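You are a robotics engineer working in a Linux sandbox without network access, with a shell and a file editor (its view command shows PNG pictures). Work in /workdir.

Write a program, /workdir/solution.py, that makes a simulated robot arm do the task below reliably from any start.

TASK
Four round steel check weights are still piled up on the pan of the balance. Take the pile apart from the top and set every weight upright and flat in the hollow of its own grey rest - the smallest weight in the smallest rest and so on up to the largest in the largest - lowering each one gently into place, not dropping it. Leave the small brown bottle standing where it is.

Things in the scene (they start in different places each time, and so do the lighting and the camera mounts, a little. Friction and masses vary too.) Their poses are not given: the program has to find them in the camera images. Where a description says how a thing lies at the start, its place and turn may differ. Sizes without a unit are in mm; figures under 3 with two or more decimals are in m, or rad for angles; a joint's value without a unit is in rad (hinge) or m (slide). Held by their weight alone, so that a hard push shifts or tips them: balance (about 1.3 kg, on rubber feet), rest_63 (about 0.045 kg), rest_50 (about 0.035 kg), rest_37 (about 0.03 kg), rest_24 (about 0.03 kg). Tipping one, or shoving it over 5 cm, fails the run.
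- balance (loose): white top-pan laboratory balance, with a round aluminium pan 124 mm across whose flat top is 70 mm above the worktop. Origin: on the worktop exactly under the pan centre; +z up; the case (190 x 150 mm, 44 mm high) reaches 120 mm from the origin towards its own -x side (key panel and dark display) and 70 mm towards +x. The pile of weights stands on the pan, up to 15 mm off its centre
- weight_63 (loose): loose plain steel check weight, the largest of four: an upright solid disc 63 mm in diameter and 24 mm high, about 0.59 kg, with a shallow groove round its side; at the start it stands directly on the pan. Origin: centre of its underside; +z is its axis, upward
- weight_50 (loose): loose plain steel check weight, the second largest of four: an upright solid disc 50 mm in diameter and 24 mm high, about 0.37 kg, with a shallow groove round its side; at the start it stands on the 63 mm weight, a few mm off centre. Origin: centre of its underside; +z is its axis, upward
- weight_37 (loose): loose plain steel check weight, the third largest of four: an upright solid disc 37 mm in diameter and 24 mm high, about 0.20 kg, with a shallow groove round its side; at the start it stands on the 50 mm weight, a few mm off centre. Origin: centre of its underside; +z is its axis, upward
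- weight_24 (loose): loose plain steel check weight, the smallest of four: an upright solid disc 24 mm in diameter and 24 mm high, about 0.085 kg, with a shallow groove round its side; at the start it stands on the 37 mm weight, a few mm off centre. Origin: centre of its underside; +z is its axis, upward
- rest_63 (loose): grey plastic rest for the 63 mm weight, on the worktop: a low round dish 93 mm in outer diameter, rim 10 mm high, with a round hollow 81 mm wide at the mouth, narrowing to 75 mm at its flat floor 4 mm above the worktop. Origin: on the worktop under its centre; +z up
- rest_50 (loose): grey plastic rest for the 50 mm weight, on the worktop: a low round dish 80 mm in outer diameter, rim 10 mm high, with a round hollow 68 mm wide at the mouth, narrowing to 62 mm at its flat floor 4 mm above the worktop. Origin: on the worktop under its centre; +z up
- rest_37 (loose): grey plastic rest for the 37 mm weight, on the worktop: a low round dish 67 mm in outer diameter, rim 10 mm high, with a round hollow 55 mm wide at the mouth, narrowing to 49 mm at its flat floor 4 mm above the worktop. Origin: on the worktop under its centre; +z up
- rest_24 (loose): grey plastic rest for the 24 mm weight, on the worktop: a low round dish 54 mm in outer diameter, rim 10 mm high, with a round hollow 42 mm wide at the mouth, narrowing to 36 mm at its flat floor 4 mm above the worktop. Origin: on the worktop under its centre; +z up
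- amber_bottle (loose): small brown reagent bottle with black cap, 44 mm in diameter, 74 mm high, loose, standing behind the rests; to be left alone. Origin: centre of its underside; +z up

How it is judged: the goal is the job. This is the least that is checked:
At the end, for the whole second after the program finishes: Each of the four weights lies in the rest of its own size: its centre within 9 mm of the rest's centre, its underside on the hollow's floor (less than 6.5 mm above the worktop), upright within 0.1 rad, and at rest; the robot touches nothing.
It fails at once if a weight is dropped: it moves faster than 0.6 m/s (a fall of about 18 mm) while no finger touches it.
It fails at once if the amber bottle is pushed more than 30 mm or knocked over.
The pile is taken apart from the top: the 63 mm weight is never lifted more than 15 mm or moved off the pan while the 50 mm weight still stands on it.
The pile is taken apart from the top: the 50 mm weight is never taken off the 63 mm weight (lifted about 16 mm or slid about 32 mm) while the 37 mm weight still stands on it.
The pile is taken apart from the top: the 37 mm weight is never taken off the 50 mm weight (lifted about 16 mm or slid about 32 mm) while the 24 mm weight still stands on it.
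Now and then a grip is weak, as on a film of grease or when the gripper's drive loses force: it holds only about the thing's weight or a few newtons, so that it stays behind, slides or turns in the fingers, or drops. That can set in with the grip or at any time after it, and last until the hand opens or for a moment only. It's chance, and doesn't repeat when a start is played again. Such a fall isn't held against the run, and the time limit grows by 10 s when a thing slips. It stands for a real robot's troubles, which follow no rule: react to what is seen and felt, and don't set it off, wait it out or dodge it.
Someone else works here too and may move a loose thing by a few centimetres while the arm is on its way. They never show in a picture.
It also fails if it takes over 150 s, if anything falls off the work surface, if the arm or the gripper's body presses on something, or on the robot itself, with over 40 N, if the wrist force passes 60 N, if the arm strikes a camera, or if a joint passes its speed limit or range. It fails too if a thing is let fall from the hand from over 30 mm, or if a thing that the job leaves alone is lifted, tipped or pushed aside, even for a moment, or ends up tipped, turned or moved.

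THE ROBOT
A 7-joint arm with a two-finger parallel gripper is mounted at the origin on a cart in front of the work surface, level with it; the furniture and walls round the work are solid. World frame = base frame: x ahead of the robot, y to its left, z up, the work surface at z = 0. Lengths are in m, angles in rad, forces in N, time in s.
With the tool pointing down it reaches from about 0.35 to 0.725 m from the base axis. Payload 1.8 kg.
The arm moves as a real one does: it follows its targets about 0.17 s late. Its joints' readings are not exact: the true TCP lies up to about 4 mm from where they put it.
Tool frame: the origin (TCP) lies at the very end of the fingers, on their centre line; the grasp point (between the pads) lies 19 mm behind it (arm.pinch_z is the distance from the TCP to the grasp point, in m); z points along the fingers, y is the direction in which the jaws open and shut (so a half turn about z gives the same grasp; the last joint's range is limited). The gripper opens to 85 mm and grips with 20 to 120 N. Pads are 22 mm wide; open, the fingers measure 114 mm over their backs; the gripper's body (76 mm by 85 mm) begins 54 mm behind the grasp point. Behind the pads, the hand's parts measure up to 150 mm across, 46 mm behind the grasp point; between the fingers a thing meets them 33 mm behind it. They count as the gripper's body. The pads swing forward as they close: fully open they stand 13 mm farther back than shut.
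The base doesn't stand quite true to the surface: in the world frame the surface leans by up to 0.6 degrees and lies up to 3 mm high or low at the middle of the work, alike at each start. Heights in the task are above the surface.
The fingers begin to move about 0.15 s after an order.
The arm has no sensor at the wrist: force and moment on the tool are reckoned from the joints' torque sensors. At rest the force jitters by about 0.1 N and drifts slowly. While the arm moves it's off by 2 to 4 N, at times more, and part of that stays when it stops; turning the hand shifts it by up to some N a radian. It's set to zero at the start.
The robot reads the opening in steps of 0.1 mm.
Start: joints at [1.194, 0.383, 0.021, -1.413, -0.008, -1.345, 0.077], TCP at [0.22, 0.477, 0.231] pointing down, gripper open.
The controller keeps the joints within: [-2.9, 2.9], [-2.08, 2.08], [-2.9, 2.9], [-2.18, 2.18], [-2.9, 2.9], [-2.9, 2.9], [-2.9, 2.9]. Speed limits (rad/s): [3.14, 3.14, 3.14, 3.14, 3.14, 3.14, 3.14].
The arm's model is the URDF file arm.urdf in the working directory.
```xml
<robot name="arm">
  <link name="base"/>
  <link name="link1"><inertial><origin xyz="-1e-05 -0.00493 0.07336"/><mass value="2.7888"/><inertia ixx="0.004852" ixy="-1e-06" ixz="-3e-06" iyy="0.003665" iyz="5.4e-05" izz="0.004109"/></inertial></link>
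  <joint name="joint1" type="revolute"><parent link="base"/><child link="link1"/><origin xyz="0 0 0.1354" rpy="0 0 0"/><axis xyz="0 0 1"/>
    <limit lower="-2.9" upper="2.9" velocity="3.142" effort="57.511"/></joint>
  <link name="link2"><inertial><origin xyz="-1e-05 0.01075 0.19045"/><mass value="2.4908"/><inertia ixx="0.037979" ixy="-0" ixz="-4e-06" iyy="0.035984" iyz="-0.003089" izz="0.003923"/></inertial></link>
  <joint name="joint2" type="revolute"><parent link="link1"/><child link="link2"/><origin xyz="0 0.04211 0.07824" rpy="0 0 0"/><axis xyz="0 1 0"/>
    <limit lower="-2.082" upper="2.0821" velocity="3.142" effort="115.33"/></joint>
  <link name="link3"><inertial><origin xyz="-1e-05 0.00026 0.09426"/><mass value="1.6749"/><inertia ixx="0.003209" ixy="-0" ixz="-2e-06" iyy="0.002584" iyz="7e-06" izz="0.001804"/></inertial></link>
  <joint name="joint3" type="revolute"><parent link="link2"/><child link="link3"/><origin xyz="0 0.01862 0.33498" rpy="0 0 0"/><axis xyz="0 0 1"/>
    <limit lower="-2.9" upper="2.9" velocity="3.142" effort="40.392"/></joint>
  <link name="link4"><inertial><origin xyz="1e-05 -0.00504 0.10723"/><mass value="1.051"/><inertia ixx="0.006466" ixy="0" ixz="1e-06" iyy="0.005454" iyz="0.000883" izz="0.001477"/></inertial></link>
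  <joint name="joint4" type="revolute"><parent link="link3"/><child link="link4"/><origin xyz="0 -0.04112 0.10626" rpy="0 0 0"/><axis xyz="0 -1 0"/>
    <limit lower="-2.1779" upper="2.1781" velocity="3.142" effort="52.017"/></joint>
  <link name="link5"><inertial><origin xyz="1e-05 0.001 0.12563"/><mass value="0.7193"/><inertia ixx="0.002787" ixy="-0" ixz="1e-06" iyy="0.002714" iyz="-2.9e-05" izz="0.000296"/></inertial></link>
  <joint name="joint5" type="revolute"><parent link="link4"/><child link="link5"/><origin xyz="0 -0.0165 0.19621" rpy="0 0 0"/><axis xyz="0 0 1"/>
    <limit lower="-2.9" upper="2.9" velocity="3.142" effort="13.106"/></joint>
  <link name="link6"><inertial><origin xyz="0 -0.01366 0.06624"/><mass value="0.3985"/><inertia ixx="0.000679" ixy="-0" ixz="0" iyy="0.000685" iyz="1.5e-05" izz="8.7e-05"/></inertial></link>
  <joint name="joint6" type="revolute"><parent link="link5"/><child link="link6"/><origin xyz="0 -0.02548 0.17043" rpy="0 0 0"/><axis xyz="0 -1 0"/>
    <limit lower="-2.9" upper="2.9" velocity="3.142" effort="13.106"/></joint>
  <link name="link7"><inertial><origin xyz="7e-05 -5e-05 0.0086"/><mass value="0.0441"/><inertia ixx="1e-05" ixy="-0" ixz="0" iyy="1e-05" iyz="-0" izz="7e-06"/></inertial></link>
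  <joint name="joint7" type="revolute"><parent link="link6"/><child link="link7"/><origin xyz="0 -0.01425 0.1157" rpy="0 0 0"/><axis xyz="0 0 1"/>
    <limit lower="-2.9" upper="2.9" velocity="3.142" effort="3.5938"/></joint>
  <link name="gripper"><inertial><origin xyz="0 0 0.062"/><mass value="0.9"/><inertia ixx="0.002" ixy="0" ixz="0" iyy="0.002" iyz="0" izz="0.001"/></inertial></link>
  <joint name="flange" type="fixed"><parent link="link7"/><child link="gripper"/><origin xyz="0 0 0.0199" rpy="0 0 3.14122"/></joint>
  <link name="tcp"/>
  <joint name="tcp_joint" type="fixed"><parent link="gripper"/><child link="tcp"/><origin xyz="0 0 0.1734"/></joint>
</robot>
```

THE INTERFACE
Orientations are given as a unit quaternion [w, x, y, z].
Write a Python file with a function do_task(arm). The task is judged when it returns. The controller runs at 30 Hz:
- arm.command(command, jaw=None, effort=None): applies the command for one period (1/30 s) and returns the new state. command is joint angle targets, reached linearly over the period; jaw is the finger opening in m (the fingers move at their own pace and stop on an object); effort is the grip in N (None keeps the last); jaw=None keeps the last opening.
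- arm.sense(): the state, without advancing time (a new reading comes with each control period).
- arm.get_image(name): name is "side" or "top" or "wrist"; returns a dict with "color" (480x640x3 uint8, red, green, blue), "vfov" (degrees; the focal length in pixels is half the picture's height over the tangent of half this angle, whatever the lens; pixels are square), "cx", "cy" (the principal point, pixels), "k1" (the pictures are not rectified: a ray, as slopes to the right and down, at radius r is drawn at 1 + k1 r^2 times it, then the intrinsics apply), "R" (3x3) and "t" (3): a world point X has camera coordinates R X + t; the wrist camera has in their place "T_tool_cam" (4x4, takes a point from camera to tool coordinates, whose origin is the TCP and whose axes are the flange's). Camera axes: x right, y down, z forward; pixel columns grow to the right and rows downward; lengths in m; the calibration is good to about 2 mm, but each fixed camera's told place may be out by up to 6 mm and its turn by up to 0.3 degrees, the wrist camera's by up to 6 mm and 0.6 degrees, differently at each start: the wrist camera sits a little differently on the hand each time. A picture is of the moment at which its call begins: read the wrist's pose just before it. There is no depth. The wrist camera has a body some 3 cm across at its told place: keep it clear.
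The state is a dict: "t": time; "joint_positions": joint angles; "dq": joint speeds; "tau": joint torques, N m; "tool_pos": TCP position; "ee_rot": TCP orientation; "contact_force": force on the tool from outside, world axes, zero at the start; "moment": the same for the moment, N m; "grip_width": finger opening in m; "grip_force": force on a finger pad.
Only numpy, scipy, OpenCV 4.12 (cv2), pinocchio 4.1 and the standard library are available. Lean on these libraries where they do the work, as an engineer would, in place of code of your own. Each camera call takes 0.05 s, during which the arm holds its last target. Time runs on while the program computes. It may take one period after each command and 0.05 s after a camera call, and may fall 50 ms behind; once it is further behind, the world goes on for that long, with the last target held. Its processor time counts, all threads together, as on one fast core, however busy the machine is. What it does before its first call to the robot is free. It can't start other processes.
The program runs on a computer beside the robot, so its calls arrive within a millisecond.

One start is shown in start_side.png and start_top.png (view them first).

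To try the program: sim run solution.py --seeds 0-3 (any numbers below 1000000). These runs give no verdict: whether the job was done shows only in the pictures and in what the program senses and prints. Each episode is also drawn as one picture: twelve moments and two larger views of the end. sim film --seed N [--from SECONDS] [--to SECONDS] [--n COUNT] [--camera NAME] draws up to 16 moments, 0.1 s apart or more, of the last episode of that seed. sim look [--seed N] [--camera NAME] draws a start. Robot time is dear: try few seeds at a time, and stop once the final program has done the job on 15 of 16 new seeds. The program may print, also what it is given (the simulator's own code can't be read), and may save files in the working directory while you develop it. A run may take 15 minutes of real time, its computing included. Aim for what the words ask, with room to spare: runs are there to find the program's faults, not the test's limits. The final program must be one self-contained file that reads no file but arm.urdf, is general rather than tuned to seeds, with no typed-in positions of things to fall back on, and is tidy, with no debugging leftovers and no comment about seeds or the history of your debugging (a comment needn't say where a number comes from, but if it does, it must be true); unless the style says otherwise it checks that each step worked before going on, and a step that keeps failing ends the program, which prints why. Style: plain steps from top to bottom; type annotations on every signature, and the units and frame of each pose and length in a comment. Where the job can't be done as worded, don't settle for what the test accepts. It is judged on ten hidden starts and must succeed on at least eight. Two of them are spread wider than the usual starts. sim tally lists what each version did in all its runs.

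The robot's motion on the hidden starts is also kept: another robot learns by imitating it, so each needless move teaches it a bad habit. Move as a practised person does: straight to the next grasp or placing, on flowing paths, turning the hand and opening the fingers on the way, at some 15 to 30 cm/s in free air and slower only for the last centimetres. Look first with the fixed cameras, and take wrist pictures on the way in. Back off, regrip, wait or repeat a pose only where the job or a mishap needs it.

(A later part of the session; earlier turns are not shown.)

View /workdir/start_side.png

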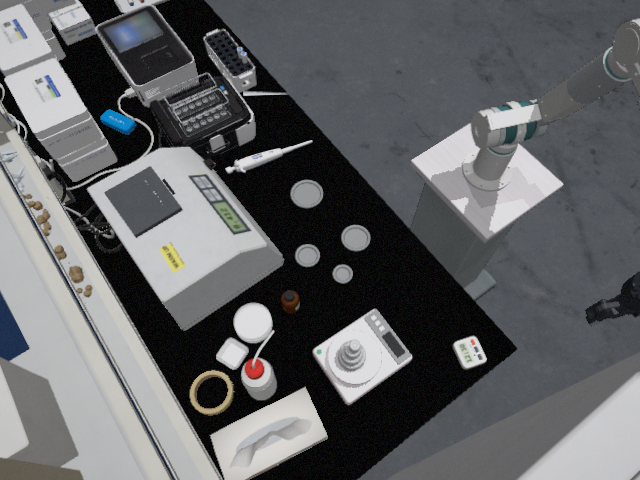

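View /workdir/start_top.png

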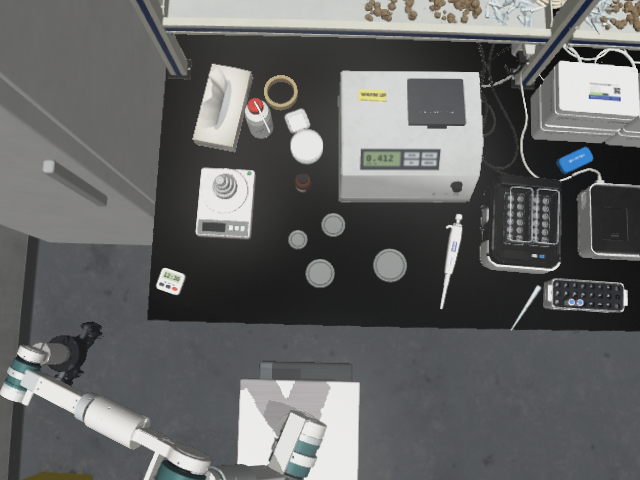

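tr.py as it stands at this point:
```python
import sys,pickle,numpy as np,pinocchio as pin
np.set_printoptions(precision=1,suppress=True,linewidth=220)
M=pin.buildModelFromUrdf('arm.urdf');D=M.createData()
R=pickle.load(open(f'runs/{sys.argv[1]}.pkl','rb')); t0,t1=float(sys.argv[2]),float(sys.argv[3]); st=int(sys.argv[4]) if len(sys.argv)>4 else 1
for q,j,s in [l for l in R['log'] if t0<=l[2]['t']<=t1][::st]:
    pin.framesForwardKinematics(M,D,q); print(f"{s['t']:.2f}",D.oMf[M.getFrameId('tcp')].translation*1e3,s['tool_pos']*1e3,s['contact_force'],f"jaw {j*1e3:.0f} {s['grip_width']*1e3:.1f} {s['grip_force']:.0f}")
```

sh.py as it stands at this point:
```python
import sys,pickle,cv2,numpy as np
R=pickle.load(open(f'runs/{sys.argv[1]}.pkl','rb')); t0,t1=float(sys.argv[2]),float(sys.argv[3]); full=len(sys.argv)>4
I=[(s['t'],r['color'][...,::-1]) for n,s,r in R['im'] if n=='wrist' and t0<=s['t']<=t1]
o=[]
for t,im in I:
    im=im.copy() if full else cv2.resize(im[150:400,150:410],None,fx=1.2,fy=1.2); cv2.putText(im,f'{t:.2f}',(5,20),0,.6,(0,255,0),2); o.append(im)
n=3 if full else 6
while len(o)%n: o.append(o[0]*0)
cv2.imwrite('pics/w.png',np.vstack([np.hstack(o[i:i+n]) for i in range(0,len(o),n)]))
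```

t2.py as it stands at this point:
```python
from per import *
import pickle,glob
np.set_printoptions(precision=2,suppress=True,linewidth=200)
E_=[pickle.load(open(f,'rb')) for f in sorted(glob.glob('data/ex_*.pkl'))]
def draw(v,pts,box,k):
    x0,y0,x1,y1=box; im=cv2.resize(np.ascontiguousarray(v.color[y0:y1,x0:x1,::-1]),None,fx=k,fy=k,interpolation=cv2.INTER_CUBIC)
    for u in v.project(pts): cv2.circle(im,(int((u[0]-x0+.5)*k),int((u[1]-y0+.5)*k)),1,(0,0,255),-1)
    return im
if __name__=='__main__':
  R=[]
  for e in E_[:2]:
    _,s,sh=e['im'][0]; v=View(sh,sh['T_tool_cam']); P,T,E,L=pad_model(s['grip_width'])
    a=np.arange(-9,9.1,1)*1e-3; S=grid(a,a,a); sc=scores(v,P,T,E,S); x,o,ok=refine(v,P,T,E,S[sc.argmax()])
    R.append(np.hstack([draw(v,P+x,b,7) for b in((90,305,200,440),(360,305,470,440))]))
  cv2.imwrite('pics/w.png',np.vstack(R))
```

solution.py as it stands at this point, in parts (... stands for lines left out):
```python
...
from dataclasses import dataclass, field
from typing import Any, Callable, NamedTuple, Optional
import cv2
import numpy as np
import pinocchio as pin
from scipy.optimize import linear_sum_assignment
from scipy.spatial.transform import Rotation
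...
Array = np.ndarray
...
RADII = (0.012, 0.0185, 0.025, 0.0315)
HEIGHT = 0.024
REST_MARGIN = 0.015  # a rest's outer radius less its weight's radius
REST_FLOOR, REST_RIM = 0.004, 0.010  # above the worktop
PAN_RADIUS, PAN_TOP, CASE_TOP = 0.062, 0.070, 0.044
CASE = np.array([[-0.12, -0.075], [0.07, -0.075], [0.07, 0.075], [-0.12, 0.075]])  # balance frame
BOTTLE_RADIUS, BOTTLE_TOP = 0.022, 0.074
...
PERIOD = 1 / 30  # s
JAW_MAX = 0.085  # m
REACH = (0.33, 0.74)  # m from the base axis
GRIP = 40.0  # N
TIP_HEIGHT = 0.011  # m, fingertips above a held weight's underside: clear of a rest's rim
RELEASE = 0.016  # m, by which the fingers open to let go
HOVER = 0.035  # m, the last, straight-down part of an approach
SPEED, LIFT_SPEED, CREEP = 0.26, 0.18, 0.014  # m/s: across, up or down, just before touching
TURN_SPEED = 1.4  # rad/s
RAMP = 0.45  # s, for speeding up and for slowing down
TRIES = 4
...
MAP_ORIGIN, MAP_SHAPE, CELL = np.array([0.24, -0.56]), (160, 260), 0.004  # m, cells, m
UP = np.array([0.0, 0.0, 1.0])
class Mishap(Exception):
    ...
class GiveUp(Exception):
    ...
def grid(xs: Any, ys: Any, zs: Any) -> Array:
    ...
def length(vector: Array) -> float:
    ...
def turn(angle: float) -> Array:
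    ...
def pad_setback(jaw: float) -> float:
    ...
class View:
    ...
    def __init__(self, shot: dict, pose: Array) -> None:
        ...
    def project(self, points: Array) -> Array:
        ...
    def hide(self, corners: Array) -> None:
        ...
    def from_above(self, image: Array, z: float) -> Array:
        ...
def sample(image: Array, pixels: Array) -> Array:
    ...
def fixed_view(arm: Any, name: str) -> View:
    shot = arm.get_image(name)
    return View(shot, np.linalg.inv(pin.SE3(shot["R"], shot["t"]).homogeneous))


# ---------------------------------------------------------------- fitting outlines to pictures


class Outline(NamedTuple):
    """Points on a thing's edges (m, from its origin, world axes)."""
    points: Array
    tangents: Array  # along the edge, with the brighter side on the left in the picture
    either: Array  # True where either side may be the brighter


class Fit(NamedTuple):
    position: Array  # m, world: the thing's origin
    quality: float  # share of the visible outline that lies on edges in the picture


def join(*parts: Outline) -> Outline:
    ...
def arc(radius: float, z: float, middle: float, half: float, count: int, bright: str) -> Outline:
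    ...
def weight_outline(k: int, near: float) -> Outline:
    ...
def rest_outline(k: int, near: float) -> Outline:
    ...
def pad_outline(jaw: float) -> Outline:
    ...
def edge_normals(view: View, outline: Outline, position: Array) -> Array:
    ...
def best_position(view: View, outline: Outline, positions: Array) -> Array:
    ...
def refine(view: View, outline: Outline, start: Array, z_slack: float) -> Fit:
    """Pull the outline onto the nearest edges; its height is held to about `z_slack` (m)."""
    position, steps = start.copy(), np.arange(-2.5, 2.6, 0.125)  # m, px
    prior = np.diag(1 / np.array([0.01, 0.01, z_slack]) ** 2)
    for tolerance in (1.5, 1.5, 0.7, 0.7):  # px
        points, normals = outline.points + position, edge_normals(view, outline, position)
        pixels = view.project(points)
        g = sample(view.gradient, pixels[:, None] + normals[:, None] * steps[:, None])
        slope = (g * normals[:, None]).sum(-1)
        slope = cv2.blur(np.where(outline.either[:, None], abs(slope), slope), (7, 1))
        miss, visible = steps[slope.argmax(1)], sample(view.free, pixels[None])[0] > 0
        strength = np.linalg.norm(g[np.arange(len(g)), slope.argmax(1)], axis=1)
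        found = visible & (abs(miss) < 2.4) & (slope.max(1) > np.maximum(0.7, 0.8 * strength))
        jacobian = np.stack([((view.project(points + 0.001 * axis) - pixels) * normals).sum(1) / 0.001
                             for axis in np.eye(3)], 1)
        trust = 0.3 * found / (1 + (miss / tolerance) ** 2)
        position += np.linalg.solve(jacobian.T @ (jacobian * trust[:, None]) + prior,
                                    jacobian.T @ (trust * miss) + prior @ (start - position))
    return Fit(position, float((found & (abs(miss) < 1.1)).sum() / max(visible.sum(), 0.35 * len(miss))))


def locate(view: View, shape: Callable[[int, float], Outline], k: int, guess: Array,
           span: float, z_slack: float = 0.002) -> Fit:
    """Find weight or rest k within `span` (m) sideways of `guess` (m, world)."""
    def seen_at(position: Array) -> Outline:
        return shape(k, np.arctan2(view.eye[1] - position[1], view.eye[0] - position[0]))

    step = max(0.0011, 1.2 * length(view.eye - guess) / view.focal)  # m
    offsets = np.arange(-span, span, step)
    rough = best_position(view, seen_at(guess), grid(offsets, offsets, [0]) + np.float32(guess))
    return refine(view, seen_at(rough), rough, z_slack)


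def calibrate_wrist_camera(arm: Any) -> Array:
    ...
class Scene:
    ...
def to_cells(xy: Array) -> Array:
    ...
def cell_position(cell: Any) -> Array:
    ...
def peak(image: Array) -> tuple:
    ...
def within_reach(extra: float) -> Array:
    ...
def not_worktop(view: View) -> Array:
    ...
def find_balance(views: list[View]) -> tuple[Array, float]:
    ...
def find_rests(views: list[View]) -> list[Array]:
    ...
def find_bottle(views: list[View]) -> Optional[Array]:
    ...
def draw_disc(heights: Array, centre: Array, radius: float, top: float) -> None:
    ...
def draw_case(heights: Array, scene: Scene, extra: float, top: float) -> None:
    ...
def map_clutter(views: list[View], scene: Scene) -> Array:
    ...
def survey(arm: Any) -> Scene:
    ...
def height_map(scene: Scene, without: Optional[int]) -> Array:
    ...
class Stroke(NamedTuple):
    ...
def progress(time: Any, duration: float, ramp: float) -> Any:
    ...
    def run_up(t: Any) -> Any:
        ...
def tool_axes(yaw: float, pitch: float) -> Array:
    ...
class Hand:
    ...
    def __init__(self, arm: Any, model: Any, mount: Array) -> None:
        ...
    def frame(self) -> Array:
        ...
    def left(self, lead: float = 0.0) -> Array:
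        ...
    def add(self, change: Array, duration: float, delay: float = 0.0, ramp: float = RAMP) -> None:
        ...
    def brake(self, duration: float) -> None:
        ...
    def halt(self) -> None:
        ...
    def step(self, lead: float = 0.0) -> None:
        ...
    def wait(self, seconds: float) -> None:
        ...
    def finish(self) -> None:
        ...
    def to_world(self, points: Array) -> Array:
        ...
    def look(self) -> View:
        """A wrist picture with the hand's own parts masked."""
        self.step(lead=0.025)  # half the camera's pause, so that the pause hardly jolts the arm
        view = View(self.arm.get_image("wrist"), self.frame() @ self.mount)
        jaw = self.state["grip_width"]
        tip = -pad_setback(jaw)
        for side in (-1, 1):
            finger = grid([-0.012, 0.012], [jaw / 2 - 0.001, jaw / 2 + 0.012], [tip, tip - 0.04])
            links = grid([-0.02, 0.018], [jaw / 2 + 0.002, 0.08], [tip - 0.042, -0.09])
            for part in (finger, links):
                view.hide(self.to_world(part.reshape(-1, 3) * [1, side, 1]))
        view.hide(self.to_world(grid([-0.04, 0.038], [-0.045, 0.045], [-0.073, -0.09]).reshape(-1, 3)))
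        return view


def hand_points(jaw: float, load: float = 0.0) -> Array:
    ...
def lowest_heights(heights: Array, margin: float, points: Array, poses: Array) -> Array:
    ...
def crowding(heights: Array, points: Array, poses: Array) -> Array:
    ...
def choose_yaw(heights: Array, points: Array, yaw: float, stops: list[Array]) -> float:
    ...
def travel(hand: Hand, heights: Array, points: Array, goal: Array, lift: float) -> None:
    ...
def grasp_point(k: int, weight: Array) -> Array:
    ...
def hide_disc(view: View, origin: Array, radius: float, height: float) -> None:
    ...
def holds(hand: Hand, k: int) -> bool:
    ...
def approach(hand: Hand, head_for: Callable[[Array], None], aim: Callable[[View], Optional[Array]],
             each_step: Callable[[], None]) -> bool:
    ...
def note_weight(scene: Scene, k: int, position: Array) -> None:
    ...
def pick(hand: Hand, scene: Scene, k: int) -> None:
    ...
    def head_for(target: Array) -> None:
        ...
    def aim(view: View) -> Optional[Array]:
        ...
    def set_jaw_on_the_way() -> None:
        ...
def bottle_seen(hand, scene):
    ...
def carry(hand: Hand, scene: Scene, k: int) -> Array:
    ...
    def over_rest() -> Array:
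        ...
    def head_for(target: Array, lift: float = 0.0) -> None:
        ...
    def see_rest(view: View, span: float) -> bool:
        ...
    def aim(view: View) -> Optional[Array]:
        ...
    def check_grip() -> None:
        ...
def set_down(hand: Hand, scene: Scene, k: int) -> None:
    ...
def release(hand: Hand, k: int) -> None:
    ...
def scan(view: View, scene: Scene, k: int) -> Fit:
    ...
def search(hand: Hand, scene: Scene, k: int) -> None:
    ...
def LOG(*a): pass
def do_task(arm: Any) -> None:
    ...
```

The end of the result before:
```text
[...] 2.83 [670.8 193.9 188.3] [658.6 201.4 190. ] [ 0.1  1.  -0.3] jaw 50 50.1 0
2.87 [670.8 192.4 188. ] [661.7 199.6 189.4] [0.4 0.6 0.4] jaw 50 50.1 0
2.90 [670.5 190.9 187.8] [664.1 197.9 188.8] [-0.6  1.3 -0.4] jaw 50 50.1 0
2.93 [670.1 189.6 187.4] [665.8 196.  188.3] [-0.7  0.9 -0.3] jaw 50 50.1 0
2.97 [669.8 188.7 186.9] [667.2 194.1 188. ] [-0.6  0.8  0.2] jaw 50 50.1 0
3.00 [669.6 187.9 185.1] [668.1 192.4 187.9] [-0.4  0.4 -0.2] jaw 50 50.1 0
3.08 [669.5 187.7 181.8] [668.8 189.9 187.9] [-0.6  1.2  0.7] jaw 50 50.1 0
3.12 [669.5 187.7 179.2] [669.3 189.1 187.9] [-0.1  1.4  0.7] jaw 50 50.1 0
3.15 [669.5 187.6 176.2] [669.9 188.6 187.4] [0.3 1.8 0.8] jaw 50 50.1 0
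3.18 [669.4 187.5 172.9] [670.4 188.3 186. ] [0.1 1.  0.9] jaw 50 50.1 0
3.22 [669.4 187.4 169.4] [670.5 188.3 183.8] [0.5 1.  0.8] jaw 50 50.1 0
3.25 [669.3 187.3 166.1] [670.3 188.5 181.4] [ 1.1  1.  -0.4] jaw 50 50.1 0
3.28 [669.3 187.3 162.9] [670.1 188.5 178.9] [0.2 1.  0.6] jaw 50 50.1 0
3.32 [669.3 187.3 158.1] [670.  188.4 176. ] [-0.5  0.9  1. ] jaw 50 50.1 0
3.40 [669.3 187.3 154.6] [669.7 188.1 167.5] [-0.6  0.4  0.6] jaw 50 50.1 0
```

```bash
cd /workdir; python3 - <<'E'
import pickle,numpy as np
np.set_printoptions(precision=1,suppress=True)
for s in(11,5):
    R=pickle.load(open(f'runs/{s}.pkl','rb'))
    for e in R['ev']:
        if e[1]==3 and e[0]=='rest' or s==5 and e[1]==0: print(s,e[0],round(e[2],2),e[3][0]*1e3,round(e[3][1],2))
E
python3 tr.py 5 3.0 4.2; echo; python3 tr.py 10 11.4 12.8 2; echo;  python3 tr.py 10 22.7 23.9 2; python3 sh.py 11 22 40; cp pics/w.png pics/w2.png; python3 sh.py 5 2 13
```

View /workdir/pics/w2.png

View /workdir/pics/w.png

```text
11 rest 23.73 [ 561.8 -271.7    0.3] 0.49
11 rest 24.04 [ 561.1 -265.6    0.3] 0.6
11 rest 24.36 [ 560.7 -264.8    0.3] 0.63
11 rest 24.68 [ 560.6 -264.8    0.2] 0.57
5 weight 2.5 [634.  210.4 142. ] 0.56
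5 weight 2.82 [639.1 207.8 141.8] 0.41
5 scan 4.38 [641.4 208.8 141.5] 0.47
5 scan 6.08 [627.8 195.9 141.4] 0.77
5 weight 6.67 [627.7 195.8 141.1] 0.77
5 weight 6.98 [627.6 195.7 140.9] 0.84
5 weight 7.3 [627.5 195.5 140.4] 0.93
5 weight 7.62 [627.4 195.4 139.7] 0.92
5 held 10.65 [3.  0.3 9.1] 0.94
5 rest 10.65 [ 531.1 -239.6   -0. ] 0.15
5 held 10.97 [3.  0.3 8.9] 0.97
5 rest 10.97 [ 530.2 -236.7    0.2] 0.83
5 held 11.28 [3.2 0.4 8.5] 0.94
5 rest 11.28 [ 530.3 -236.5    0.4] 0.87
5 held 11.6 [3.8 0.5 7.4] 0.97
5 rest 11.6 [ 530.3 -236.3    0.6] 0.8
5 touch 11.88 [-2.  -3.   3.4] 4.31
5 placed 12.15 [-1.3 -1.6  3.1] 0.99
5 placedrest 12.15 [-0.3 -0.1  0.3] 0.8
5 rest 30.07 [ 445.2 -224.5    0. ] 0.0
5 rest 30.38 [ 429.7 -242.8    0.3] 0.64
5 rest 30.7 [ 429.7 -242.7    0.3] 0.62
5 rest 31.02 [ 429.8 -242.8    0.3] 0.63
3.00 [634.  210.4 164. ] [635.2 209.1 180.6] [ 1.4 -0.8  0.8] jaw 50 50.1 0
3.03 [634.  210.4 161.1] [635.8 209.6 177.8] [ 0.4 -1.2  0.9] jaw 50 50.1 0
3.07 [634.  210.4 158.6] [636.  210.1 174.4] [ 1.2 -0.4 -0.8] jaw 50 50.1 0
3.10 [634.  210.4 156.6] [635.6 210.3 171. ] [-0.3  0.1 -0.4] jaw 50 50.1 0
3.13 [634.  210.4 155.1] [635.1 210.6 167.7] [-0.1 -0.6  0.8] jaw 50 50.1 0
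3.17 [634.  210.4 154. ] [634.9 210.7 164.7] [-0.3 -1.1  0.3] jaw 50 50.1 0
3.20 [634.  210.4 153.4] [634.7 210.7 162. ] [ 0.3 -1.4 -0.4] jaw 50 50.1 0
3.23 [634.  210.4 153.1] [634.5 210.7 159.7] [ 1.  -1.6 -0.2] jaw 50 50.1 0
3.27 [634.  210.4 153. ] [634.4 210.7 157.9] [-0.6 -1.  -0.2] jaw 50 50.1 0
3.35 [634.  210.4 153. ] [634.2 210.7 155. ] [-0.6 -1.1  0.2] jaw 0 50.1 0
3.38 [634.  210.4 153. ] [634.2 210.7 154.4] [-0.3 -1.  -0.2] jaw 0 50.1 0
3.42 [634.  210.4 153. ] [634.2 210.6 154. ] [-0.3 -0.9 -0.5] jaw 0 50.1 0
3.45 [634.  210.4 153. ] [634.2 210.6 153.8] [-0.3 -1.2 -0.5] jaw 0 50.1 0
3.48 [634.  210.4 153. ] [634.2 210.6 153.6] [-0.  -1.2 -0.7] jaw 0 48.6 0
3.52 [634.  210.4 153. ] [634.2 210.6 153.5] [-0.1 -1.1 -1. ] jaw 0 44.1 0
3.55 [634.  210.4 153. ] [634.1 210.6 153.4] [-0.2 -1.3 -1. ] jaw 0 39.2 0
3.58 [634.  210.4 153. ] [634.1 210.6 153.3] [-0.1 -1.3 -0.8] jaw 0 34.3 0
3.62 [634.  210.4 153. ] [634.3 210.5 153.3] [ 0.2 -1.4 -0.9] jaw 0 29.2 0
3.65 [634.  210.4 153. ] [634.4 210.3 153.3] [-0.3 -1.5 -0.8] jaw 0 24.3 0
3.68 [634.  210.4 153. ] [634.3 210.2 153.4] [-0.4 -1.1  1.9] jaw 0 19.5 21
3.72 [634.  210.4 153. ] [634.3 210.2 153.6] [-0.4 -1.4  0.9] jaw 0 17.8 35
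3.75 [634.  210.4 153.2] [634.3 210.2 153.6] [-0.4 -1.4  1.2] jaw 50 17.8 35
3.78 [634.  210.4 153.4] [634.3 210.1 153.6] [-0.5 -1.5  2.1] jaw 50 17.8 35
3.82 [634.  210.4 153.6] [634.3 210.2 153.6] [-0.4 -1.6  1.4] jaw 50 17.8 35
3.85 [634.  210.4 153.7] [634.3 210.2 153.6] [-0.5 -1.7  1.7] jaw 50 17.8 35
3.88 [634.  210.4 153.8] [634.3 210.2 153.5] [-0.6 -1.5  0.9] jaw 50 19.2 15
3.92 [634.  210.4 153.8] [634.3 210.3 153.2] [-0.  -1.9 -1.3] jaw 50 23.7 0
3.95 [634.  210.4 153.9] [634.1 210.7 153.1] [-0.9 -1.6 -0.9] jaw 50 28.6 0
3.98 [634.  210.4 153.9] [634.  211.  153.2] [-0.7 -1.4  0.1] jaw 50 33.6 0
4.02 [634.  210.4 153.9] [634.1 210.9 153.2] [-0.5 -1.4  0.1] jaw 50 38.5 0
4.05 [634.  210.4 153.9] [634.  210.6 153.1] [-0.3 -1.7  0.2] jaw 50 43.4 0
4.08 [634.  210.4 153.9] [634.  210.3 153.2] [-0.2 -1.6  0.1] jaw 50 48.4 0
4.12 [634.  210.4 153.9] [634.  210.1 153.3] [-0.1 -2.   0.4] jaw 50 49.9 0
4.15 [634.  210.4 153.9] [633.8 210.4 153.2] [ 0.  -1.7 -0.1] jaw 50 49.9 0
4.18 [634.  210.4 153.9] [633.6 210.7 153.1] [-0.3 -1.4 -0.1] jaw 50 50.1 0

11.42 [574.2 282.4 126.7] [576.4 280.8 139.3] [-0.4 -0.6 -0.4] jaw 63 63.0 0
11.48 [574.2 282.4 125. ] [575.5 281.5 133.6] [-0.3 -0.7  1.1] jaw 63 63.0 0
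11.55 [574.2 282.4 124.6] [574.9 281.8 129.3] [-0.4 -0.3 -0.3] jaw 63 63.0 0
11.67 [574.2 282.4 124.6] [574.9 281.6 125.9] [-0.6  0.2  0.3] jaw 0 63.0 0
11.73 [574.2 282.4 124.6] [574.7 282.1 125.3] [-0.5 -0.2  0.1] jaw 0 63.0 0
11.80 [574.2 282.4 124.6] [574.5 282.4 125. ] [-0.7  0.1 -0.2] jaw 0 57.1 0
11.87 [574.2 282.4 124.6] [574.4 282.5 124.9] [-0.7  0.   0.2] jaw 0 47.4 0
11.93 [574.2 282.4 124.6] [574.4 282.3 124.8] [-1.1  0.2  0. ] jaw 0 37.4 0
12.00 [574.2 282.4 124.6] [574.6 282.3 125.1] [-0.7  0.7  4.6] jaw 0 35.2 42
12.07 [574.2 282.4 125.3] [574.6 282.3 125.1] [-0.6  0.5  1.5] jaw 0 35.2 42
12.13 [574.2 282.4 127.7] [574.6 282.3 125.1] [-0.5  0.7  3.3] jaw 0 35.2 42
12.20 [574.2 282.4 131.8] [574.6 282.3 125.1] [0.4 0.8 0.6] jaw 0 35.5 35
12.27 [574.2 282.2 137. ] [573.1 281.4 124.9] [-0.2 -0.9 -0.8] jaw 0 36.2 17
12.33 [574.1 280.8 141.9] [571.6 281.2 125.8] [-0.3 -1.1 -2.9] jaw 0 36.2 16
12.40 [573.6 276.6 145.5] [571.5 281.5 129.6] [-0.4 -1.2 -0.9] jaw 0 36.2 13
12.47 [572.7 268.7 147.1] [571.7 281.1 135.4] [-0.7  0.  -0.5] jaw 0 36.2 8
12.53 [571.4 257.  147. ] [572.3 279.4 141.3] [-1.1  0.5 -1.1] jaw 0 31.7 0
12.60 [569.7 242.4 145.8] [570.7 276.6 145.8] [-1.4  3.1  0.4] jaw 63 21.2 0
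12.67 [568.1 229.  144.6] [571.4 263.2 147. ] [0.2 0.8 0. ] jaw 63 10.3 0
12.73 [567.1 220.  143.8] [571.1 248.7 147. ] [-0.9  0.7  0.3] jaw 63 3.7 0
12.80 [566.7 216.1 143.5] [571.  233.3 146.5] [ 0.1 -0.4 -0.8] jaw 63 13.1 0

22.70 [575.1 280.7  99.4] [576.2 280.3 107.9] [-1.2 -0.  -1.1] jaw 76 76.0 0
22.77 [575.1 280.7  99. ] [575.8 280.5 103.8] [-1.4 -0.4 -0.1] jaw 76 76.0 0
22.88 [575.1 280.7  99. ] [575.7 280.4 100.4] [-2.3 -0.4  0.1] jaw 0 76.0 0
22.95 [575.1 280.7  99. ] [575.4 280.8  99.7] [-2.5  0.2  0.5] jaw 0 76.0 0
23.02 [575.1 280.7  99. ] [575.4 280.8  99.5] [-2.   0.3  0.3] jaw 0 70.2 0
23.08 [575.1 280.7  99. ] [575.3 280.9  99.3] [-2.1  0.2  0.4] jaw 0 60.8 0
23.15 [575.1 280.7  99. ] [575.3 280.8  99.2] [-2.1  0.2  0.3] jaw 0 50.9 0
23.22 [575.1 280.7  99. ] [575.5 280.6  99.6] [-1.7  0.8  6.6] jaw 0 48.4 45
23.28 [575.1 280.7  99.7] [575.5 280.7  99.6] [-1.8 -0.1  1.8] jaw 0 48.4 44
23.35 [575.1 280.7 102.1] [575.5 280.6  99.6] [-2.   0.1  4.3] jaw 0 48.4 45
23.42 [575.1 280.7 106.2] [575.5 280.6  99.6] [-1.1  0.5  2.8] jaw 0 48.4 44
23.48 [575.1 280.6 111.4] [574.1 279.7  99.2] [-0.7 -0.3 -1.5] jaw 0 49.4 16
23.55 [575.5 279.3 116.3] [572.5 279.1 100. ] [-0.4 -0.5 -2. ] jaw 0 49.4 13
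23.62 [576.7 275.2 119.9] [572.5 279.3 104.3] [-0.6 -0.1 -1.3] jaw 0 49.4 10
23.68 [578.9 267.8 121.6] [572.9 280.  110.1] [-0.5  1.  -1.4] jaw 0 49.4 6
23.75 [582.1 256.7 122. ] [574.3 278.6 115.3] [ 0.5 -0.6 -0.4] jaw 0 44.6 0
23.82 [586.1 242.8 122. ] [574.7 274.9 118.5] [-2.   2.  -1.2] jaw 76 34.1 0
23.88 [589.8 230.1 122. ] [580.2 262.  121.7] [-0.2 -0.1 -0.1] jaw 76 23.5 0
```

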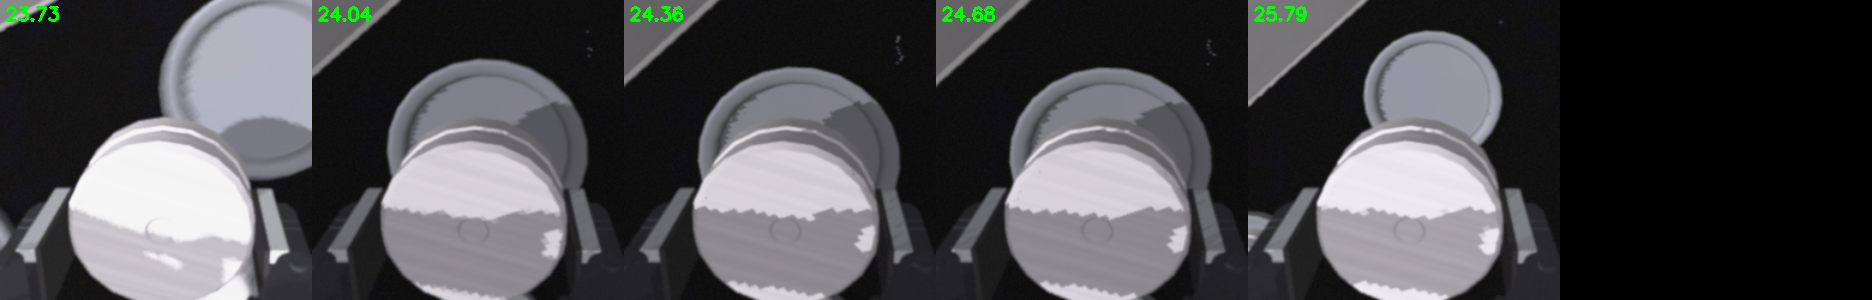

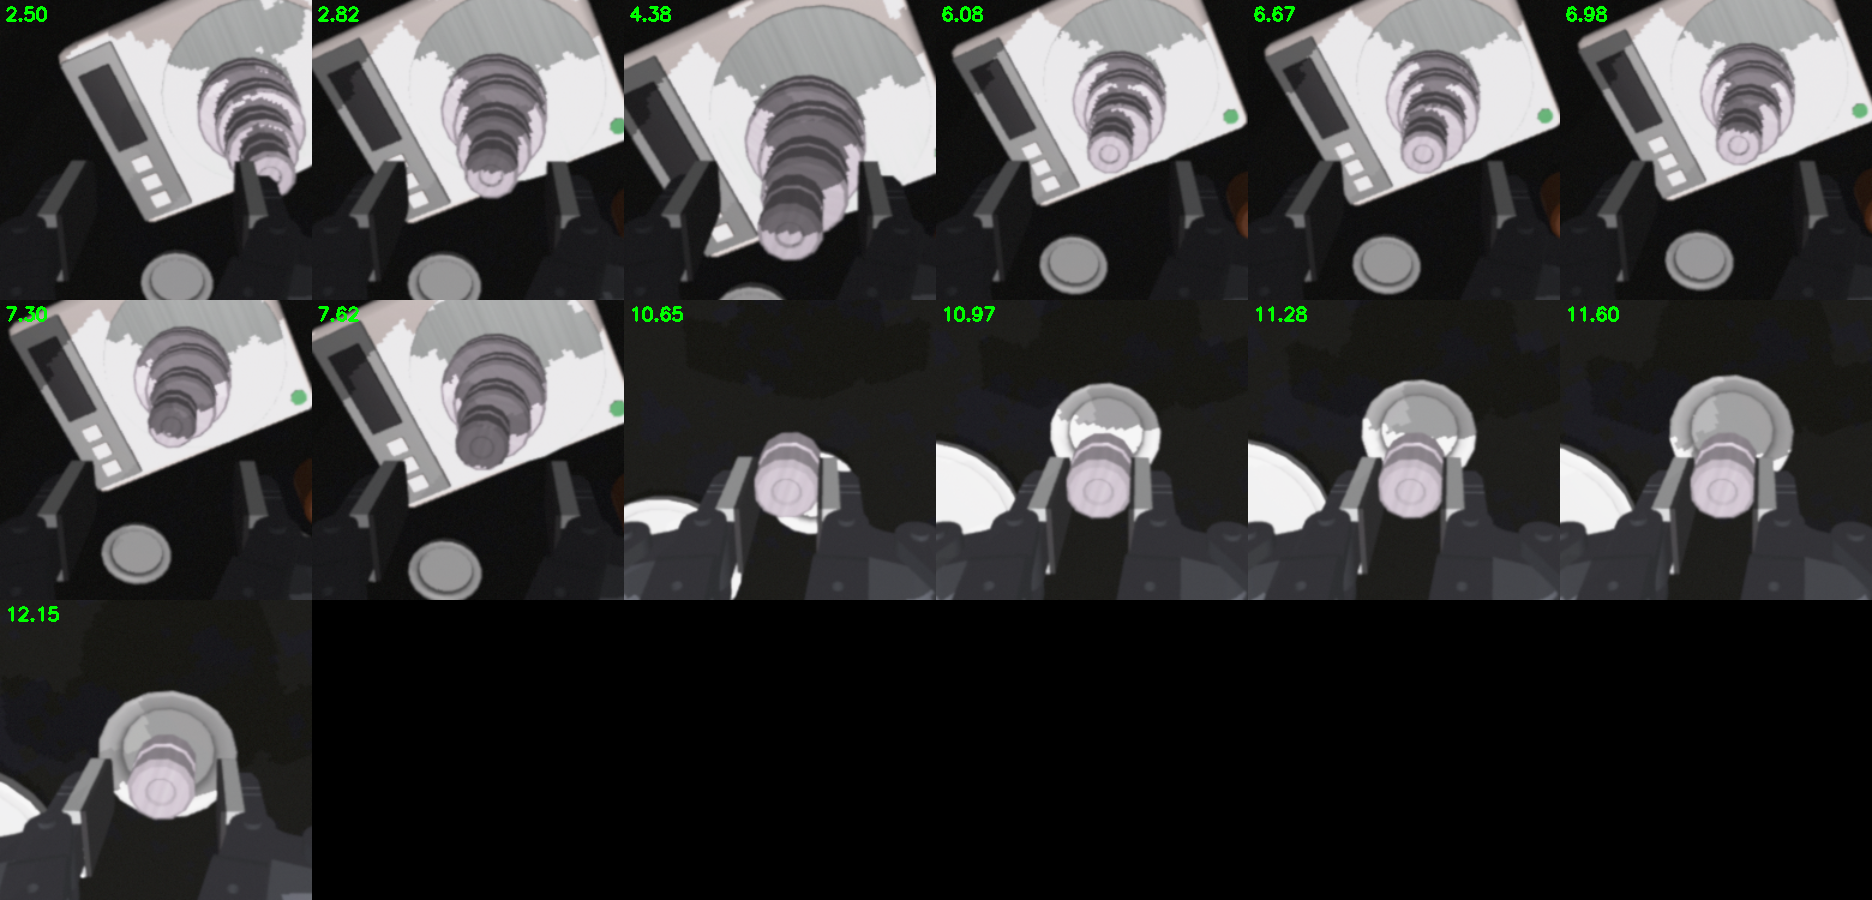

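```bash
cd /workdir; python3 - <<'E'
s=open('solution.py').read()
def rep(a,b):
    global s
    assert s.count(a)==1,a
    s=s.replace(a,b)
rep("grid([-0.04, 0.038], [-0.045, 0.045], [-0.073, -0.09])","grid([-0.04, 0.006], [-0.06, 0.06], [-0.073, -0.09])")
rep("grid([-0.02, 0.018], [jaw / 2 + 0.002, 0.08], [tip - 0.042, -0.09])","grid([-0.02, 0.013], [jaw / 2 - 0.003, 0.08], [tip - 0.042, -0.09])")
rep('''    quality: float  # share of the visible outline that lies on edges in the picture
''','''    quality: float  # share of the visible outline that lies on edges in the picture
    seen: float = 1.0  # share of the outline that is visible
''')
rep("float((found & (abs(miss) < 1.1)).sum() / max(visible.sum(), 0.35 * len(miss))))","float((found & (abs(miss) < 1.4)).sum() / max(visible.sum(), 1)), float(visible.mean()))")
rep("step = max(0.0011, 1.2 * length(view.eye - guess) / view.focal)","step = max(0.001, span / 80, 1.2 * length(view.eye - guess) / view.focal)")
open('solution.py','w').write(s)
E
cat > rp.py <<'E'
from solution import *
import pickle,sys,time
np.set_printoptions(precision=1,suppress=True,linewidth=220)
class A:
    def __init__(s,im): s.im=im
    def get_image(s,n): return s.im[2]
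    def sense(s): return s.im[1]
def load(seed):
    R=pickle.load(open(f'runs/{seed}.pkl','rb')); m=calibrate_wrist_camera(A(R['im'][0]))
    def look(i):
        h=Hand(A(R['im'][i]),MODEL,m); h.step=lambda lead:None; return h,h.look()
    return R,look
MODEL=pin.buildModelFromUrdf('arm.urdf')
if __name__=='__main__':
  for seed in sys.argv[1:]:
    R,look=load(seed)
    for tag,k,t,fit,i in R['ev']:
        if tag=='weight':
            h,v=look(i); g=fit[0].copy(); g[2]=.069+.024*(3-k); t0=time.time(); f=locate(v,weight_outline,k,g,.06,.003); t0=time.time()-t0
            alt=[locate(v,weight_outline,k,f.position+[x,y,0],.007) for x in np.arange(-4,5)*.012 for y in np.arange(-4,5)*.012]
            alt=max(a.quality*a.seen for a in alt if length(a.position-f.position)>.004)
            print(seed,'W',k,round(t,2),(f.position-g*UP)*1e3,f'q {f.quality:.2f} seen {f.seen:.2f} false {alt:.2f} d {length(h.state["tool_pos"][:2]-f.position[:2])*1e3:.0f} {t0*1e3:.0f}ms')
        if tag=='rest':
            h,v=look(i); held=np.array([0,0,TIP_HEIGHT-pad_setback(2*RADII[k])]); w=locate(v,weight_outline,k,h.to_world(held),.008,.005); hide_disc(v,w.position,RADII[k]+.0015,HEIGHT)
            f=locate(v,rest_outline,k,fit[0]*[1,1,0],.03,.003)
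            print(seed,'   R',k,round(t,2),((w.position-h.state['tool_pos'])@h.frame()[:3,:3]-held)*1e3,f'{w.quality:.2f} {w.seen:.2f}',f.position*1e3,f'q {f.quality:.2f} seen {f.seen:.2f}')
E
python3 rp.py 5 11 1
```

```text
5 W 0 2.5 [633.3 210.7   0.7] q 0.64 seen 0.80 false 0.57 d 39 27ms
5 W 0 2.82 [631.4 194.6  -0.9] q 0.84 seen 1.00 false 0.62 d 12 23ms
5 W 0 6.67 [627.5 195.5  -0.7] q 0.77 seen 1.00 false 0.50 d 16 22ms
5 W 0 6.98 [627.5 195.5  -0.7] q 0.85 seen 1.00 false 0.59 d 12 22ms
5 W 0 7.3 [627.3 195.3  -1.2] q 0.93 seen 1.00 false 0.52 d 1 23ms
5 W 0 7.62 [627.2 195.1  -2.2] q 0.95 seen 1.00 false 0.55 d 0 24ms
5    R 0 10.65 [1.4 0.1 1.9] 0.92 0.65 [ 531.9 -237.1   -0.5] q 0.72 seen 0.19
5    R 0 10.97 [ 0.9 -0.1  3. ] 1.00 0.65 [ 530.3 -236.5    1.2] q 0.94 seen 0.55
5    R 0 11.28 [ 1.  -0.   2.8] 0.99 0.66 [ 530.4 -236.2    1.8] q 0.92 seen 0.55
5    R 0 11.6 [1.3 0.  2.3] 0.99 0.66 [ 530.4 -236.3    0.7] q 0.91 seen 0.56
5 W 1 14.17 [630.9 193.8  -1.7] q 0.73 seen 1.00 false 0.40 d 34 28ms
5 W 1 14.48 [631.2 193.9  -0.7] q 0.88 seen 1.00 false 0.59 d 12 22ms
5 W 1 14.8 [631.1 193.9  -0.9] q 0.88 seen 1.00 false 0.53 d 2 23ms
5    R 1 16.97 [ 0.7 -0.  -0.6] 0.96 0.74 [499.9  39.   -0.1] q 1.00 seen 0.06
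5    R 1 17.28 [ 0.6  0.  -0.4] 0.99 0.75 [501.3  40.6   2.3] q 0.94 seen 0.53
5    R 1 17.6 [ 0.5 -0.  -0.3] 0.99 0.74 [501.4  40.7   2.7] q 0.91 seen 0.55
5 W 2 20.1 [632.5 192.8  -2. ] q 0.54 seen 1.00 false 0.47 d 47 23ms
5 W 2 20.42 [633.8 195.2  -0.4] q 0.93 seen 1.00 false 0.59 d 7 22ms
5 W 2 20.73 [633.8 195.2  -0.4] q 0.91 seen 1.00 false 0.60 d 2 23ms
5    R 2 22.93 [ 0.3 -0.1  0.1] 0.96 0.82 [705.   40.2  -1.1] q 0.24 seen 1.00
5    R 2 23.25 [ 0.3 -0.1  0.2] 0.94 0.82 [625.5 -30.2   2.2] q 0.89 seen 0.55
5    R 2 23.57 [ 0.2 -0.   0.2] 0.95 0.82 [625.6 -30.4   0.9] q 0.87 seen 0.55
5 W 3 26.27 [628.3 195.3  -2. ] q 0.56 seen 1.00 false 0.27 d 51 23ms
5 W 3 26.58 [630.4 196.6  -0.4] q 0.88 seen 1.00 false 0.31 d 5 22ms
5 W 3 26.9 [630.4 196.6  -0.4] q 0.87 seen 1.00 false 0.33 d 5 24ms
5    R 3 30.07 [ 0.6 -0.  -0.6] 0.82 0.84 [ 429.7 -243.2   -0.1] q 1.00 seen 0.22
5    R 3 30.38 [ 0.5  0.  -0.5] 0.92 0.84 [ 429.8 -242.6    1.7] q 0.83 seen 0.55
5    R 3 30.7 [ 0.4  0.  -0.4] 0.91 0.84 [ 429.7 -242.4    2. ] q 0.75 seen 0.54
5    R 3 31.02 [ 0.4  0.  -0.4] 0.90 0.84 [ 429.8 -242.4    2.4] q 0.77 seen 0.54
11 W 0 2.29 [468.1 145.2  -1.1] q 0.44 seen 0.81 false 0.44 d 39 21ms
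11 W 0 2.61 [462.8 128.4  -5.2] q 0.91 seen 1.00 false 0.58 d 3 25ms
11 W 0 2.92 [462.7 128.1  -5. ] q 0.88 seen 1.00 false 0.55 d 4 22ms
11    R 0 4.92 [-0.2  0.2  2.1] 1.00 0.66 [594.   20.3  -2.4] q 0.61 seen 1.00
11    R 0 5.24 [-0.5  0.   2.4] 0.97 0.67 [590.8  20.7  -2.9] q 0.91 seen 0.70
11    R 0 5.56 [-0.4 -0.   2.3] 0.92 0.68 [590.5  21.1   0.3] q 0.89 seen 0.58
11 W 1 8.06 [459.1 132.3  -1.8] q 0.57 seen 0.92 false 0.53 d 55 23ms
11 W 1 8.38 [461.5 129.8  -3.9] q 0.93 seen 1.00 false 0.51 d 5 21ms
11 W 1 8.69 [461.9 129.5  -3.6] q 0.89 seen 1.00 false 0.53 d 3 24ms
11    R 1 11.32 [ 1.   0.2 -1.4] 0.83 0.78 [ 481.2 -207.8    0.8] q 0.95 seen 0.40
11    R 1 11.64 [ 1.   0.1 -1.2] 0.87 0.78 [ 480.1 -205.     1.4] q 0.84 seen 0.60
11    R 1 11.96 [ 0.9 -0.  -1.1] 0.91 0.78 [ 480.2 -203.8    3.5] q 0.89 seen 0.56
11 W 2 14.53 [462.9 135.   -1.5] q 0.48 seen 1.00 false 0.43 d 56 24ms
11 W 2 14.84 [464.  130.2  -2.7] q 0.88 seen 1.00 false 0.55 d 4 22ms
11 W 2 15.16 [464.1 129.3  -2.9] q 0.91 seen 1.00 false 0.52 d 1 20ms
11    R 2 17.36 [ 1.   0.1 -1.8] 0.94 0.83 [549.7 -83.8   0. ] q 0.94 seen 0.51
11    R 2 17.68 [ 1.   0.  -1.8] 0.92 0.83 [547.6 -81.    2.4] q 0.80 seen 0.58
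11    R 2 17.99 [ 0.9 -0.  -1.8] 0.92 0.83 [547.9 -80.2   3.5] q 0.87 seen 0.55
11 W 3 20.19 [463.7 135.9   0.6] q 0.59 seen 1.00 false 0.35 d 56 23ms
11 W 3 20.51 [465.2 133.2   0.1] q 0.74 seen 1.00 false 0.40 d 4 22ms
11 W 3 20.82 [465.5 132.4  -0.5] q 0.77 seen 1.00 false 0.40 d 5 24ms
11    R 3 23.73 [ 0.7 -0.  -0.7] 0.86 0.84 [ 561.9 -271.7    0.6] q 0.62 seen 0.83
11    R 3 24.04 [ 0.6  0.1 -0.7] 0.91 0.84 [ 561.3 -265.7    1.8] q 0.67 seen 0.54
11    R 3 24.36 [ 0.7  0.1 -0.9] 0.90 0.84 [ 561.3 -264.9    2.6] q 0.69 seen 0.53
11    R 3 24.68 [ 0.7  0.1 -0.9] 0.91 0.84 [ 561.4 -265.1    3.6] q 0.73 seen 0.53
1 W 0 2.68 [669.5 187.1  -0.8] q 0.89 seen 0.77 false 0.53 d 47 18ms
1 W 0 3.0 [669.1 187.   -0.9] q 0.94 seen 1.00 false 0.55 d 6 18ms
1 W 0 3.32 [669.3 187.2  -0.3] q 0.94 seen 1.00 false 0.52 d 1 19ms
1    R 0 6.45 [-0.1 -0.4  0.8] 0.95 0.61 [ 536.7 -328.9   -0.3] q 0.95 seen 0.43
1    R 0 6.77 [-0.3 -0.3  1.3] 0.94 0.60 [ 537.  -326.8    0.6] q 0.87 seen 0.62
1    R 0 7.08 [-0.1 -0.2  0.9] 0.97 0.60 [ 537.  -327.1   -0.5] q 0.89 seen 0.58
1 W 1 10.58 [670.6 185.6  -0.7] q 0.61 seen 1.00 false 0.35 d 49 17ms
1 W 1 10.9 [671.1 185.5  -0.6] q 0.91 seen 1.00 false 0.52 d 5 18ms
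1 W 1 11.22 [671.  185.6  -0.7] q 0.93 seen 1.00 false 0.50 d 1 17ms
1    R 1 13.62 [ 1.  -0.1 -0.4] 0.94 0.73 [530.6 -58.5  -0.1] q 0.47 seen 0.18
1    R 1 13.93 [ 0.9 -0.1 -0.3] 0.96 0.73 [519.3 -42.1   1.8] q 0.94 seen 0.53
1    R 1 14.25 [ 0.8 -0.2 -0.2] 0.95 0.73 [519.2 -42.2   0.6] q 0.83 seen 0.56
1    R 1 14.57 [ 0.8 -0.2 -0.2] 0.95 0.73 [519.4 -41.5   2.8] q 0.91 seen 0.55
1 W 2 17.13 [670.8 183.5  -0.6] q 0.59 seen 1.00 false 0.51 d 47 18ms
1 W 2 17.45 [671.3 183.5  -0. ] q 0.90 seen 1.00 false 0.66 d 6 18ms
1    R 2 21.35 [ 0.7 -0.   0.2] 0.86 0.80 [ 566.1 -184.2   -1.7] q 1.00 seen 1.00
1    R 2 21.67 [0.3 0.  0.9] 0.89 0.82 [ 566.8 -183.9   -1.7] q 0.96 seen 0.75
1    R 2 21.98 [0.6 0.1 0.2] 0.90 0.81 [ 566.8 -183.6    0.1] q 0.85 seen 0.61
1 W 3 25.32 [673.7 185.8  -0.3] q 0.95 seen 0.91 false 0.34 d 47 19ms
1 W 3 25.63 [674.1 185.8  -0.2] q 0.89 seen 1.00 false 0.34 d 4 18ms
1    R 3 27.87 [ 0.2 -0.1  1.1] 0.81 0.85 [464.4  92.5  -2. ] q 0.87 seen 0.88
1    R 3 28.18 [ 0.3 -0.2  0.7] 0.90 0.85 [465.1  93.8   3.7] q 0.84 seen 0.59
1    R 3 28.5 [ 0.7 -0.2  0.2] 0.90 0.84 [465.   93.8   4.1] q 0.91 seen 0.55
```

```bash
cd /workdir; cat > t8.py <<'E'
from rp import *
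from t2 import draw
o=[];P=[]
for seed in (5,11,1,10):
    R,look=load(seed)
    for k in range(4):
        tag,k,t,fit,i=[e for e in R['ev'] if e[0]=='rest' and e[1]==k][-1]
        h,v=look(i); held=np.array([0,0,TIP_HEIGHT-pad_setback(2*RADII[k])]); w=locate(v,weight_outline,k,h.to_world(held),.008,.005); hide_disc(v,w.position,RADII[k]+.0015,HEIGHT)
        f=locate(v,rest_outline,k,fit[0]*[1,1,0]-UP*.001,.01,.0001); near=np.arctan2(*(v.eye-f.position)[1::-1]); ol=rest_outline(k,near)
        n=edge_normals(v,ol,f.position); px=v.project(ol.points+f.position); st=np.arange(-4,4.1,.25)
        m=st[(sample(v.gradient,px[:,None]+n[:,None]*st[:,None])*n[:,None]).sum(-1).argmax(1)]
        print(seed,k,round(f.quality,2),m[:48].reshape(12,4).mean(1))
        if k==3:
            v.color=v.color.copy(); v.color[v.free==0]//=2; o.append(draw(v,ol.points+f.position,(160,170,410,340),3))
cv2.imwrite('pics/w.png',np.vstack([np.hstack(o[:2]),np.hstack(o[2:])]))
E
python3 t8.py
```

View /workdir/pics/w.png

```text
5 0 0.85 [-1.44 -0.69 -0.19  0.12  0.38  0.5   0.19 -0.06 -0.12 -0.62 -1.56 -1.94]
5 1 0.89 [-1.06 -0.88 -0.12  0.12  0.12  0.31  0.44  0.19 -0.12 -0.69 -0.81 -1.44]
5 2 0.81 [-1.75 -1.   -0.38  0.25  0.38  0.38  0.12  0.12 -0.38 -1.   -1.81 -2.62]
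5 3 0.67 [-3.19 -2.12 -1.   -0.12  0.44  0.75  0.69  0.5   0.   -1.19 -1.88 -2.94]
11 0 0.91 [-1.19 -0.62  0.06  0.06  0.19  0.19  0.    0.19  0.12 -0.31 -0.44 -1.12]
11 1 0.85 [-1.88 -0.94 -0.19  0.25  0.38  0.44  0.25  0.   -0.19 -0.69 -1.31 -2.12]
11 2 0.77 [-2.   -0.88 -0.12  0.31  0.38  0.56  0.31  0.   -0.44 -1.19 -1.81 -2.81]
11 3 0.65 [-3.94 -3.06 -1.81 -0.81  0.12  0.56  0.81  0.5   0.06 -0.75 -1.69 -2.81]
1 0 0.89 [-0.75 -0.56 -0.06  0.25  0.38  0.19  0.12  0.31 -0.31 -0.81 -1.12 -2.06]
1 1 0.83 [-1.19 -0.44 -0.12  0.06  0.38  0.31  0.06  0.06 -0.19 -0.62 -1.19 -2.  ]
1 2 0.83 [-1.81 -1.25 -0.75 -0.25  0.38  0.81  0.38  0.31  0.   -0.56 -1.38 -2.12]
1 3 0.7 [-1.88 -1.19 -0.56 -0.12  0.19  0.5   0.75  0.44 -0.25 -0.88 -1.81 -2.88]
10 0 0.91 [-1.   -0.31 -0.19  0.12  0.5   0.31  0.    0.06 -0.06 -0.69 -1.31 -1.62]
10 1 0.87 [-1.06 -0.5  -0.06  0.19  0.38  0.62  0.44 -0.06 -0.44 -1.06 -1.62 -2.31]
10 2 0.75 [-1.81 -0.75 -0.19  0.25  0.69  0.56  0.19  0.19 -0.44 -1.19 -2.   -3.12]
10 3 0.72 [-2.62 -1.44 -0.62  0.06  0.44  0.38  0.31  0.19 -0.5  -1.25 -2.06 -2.81]
```

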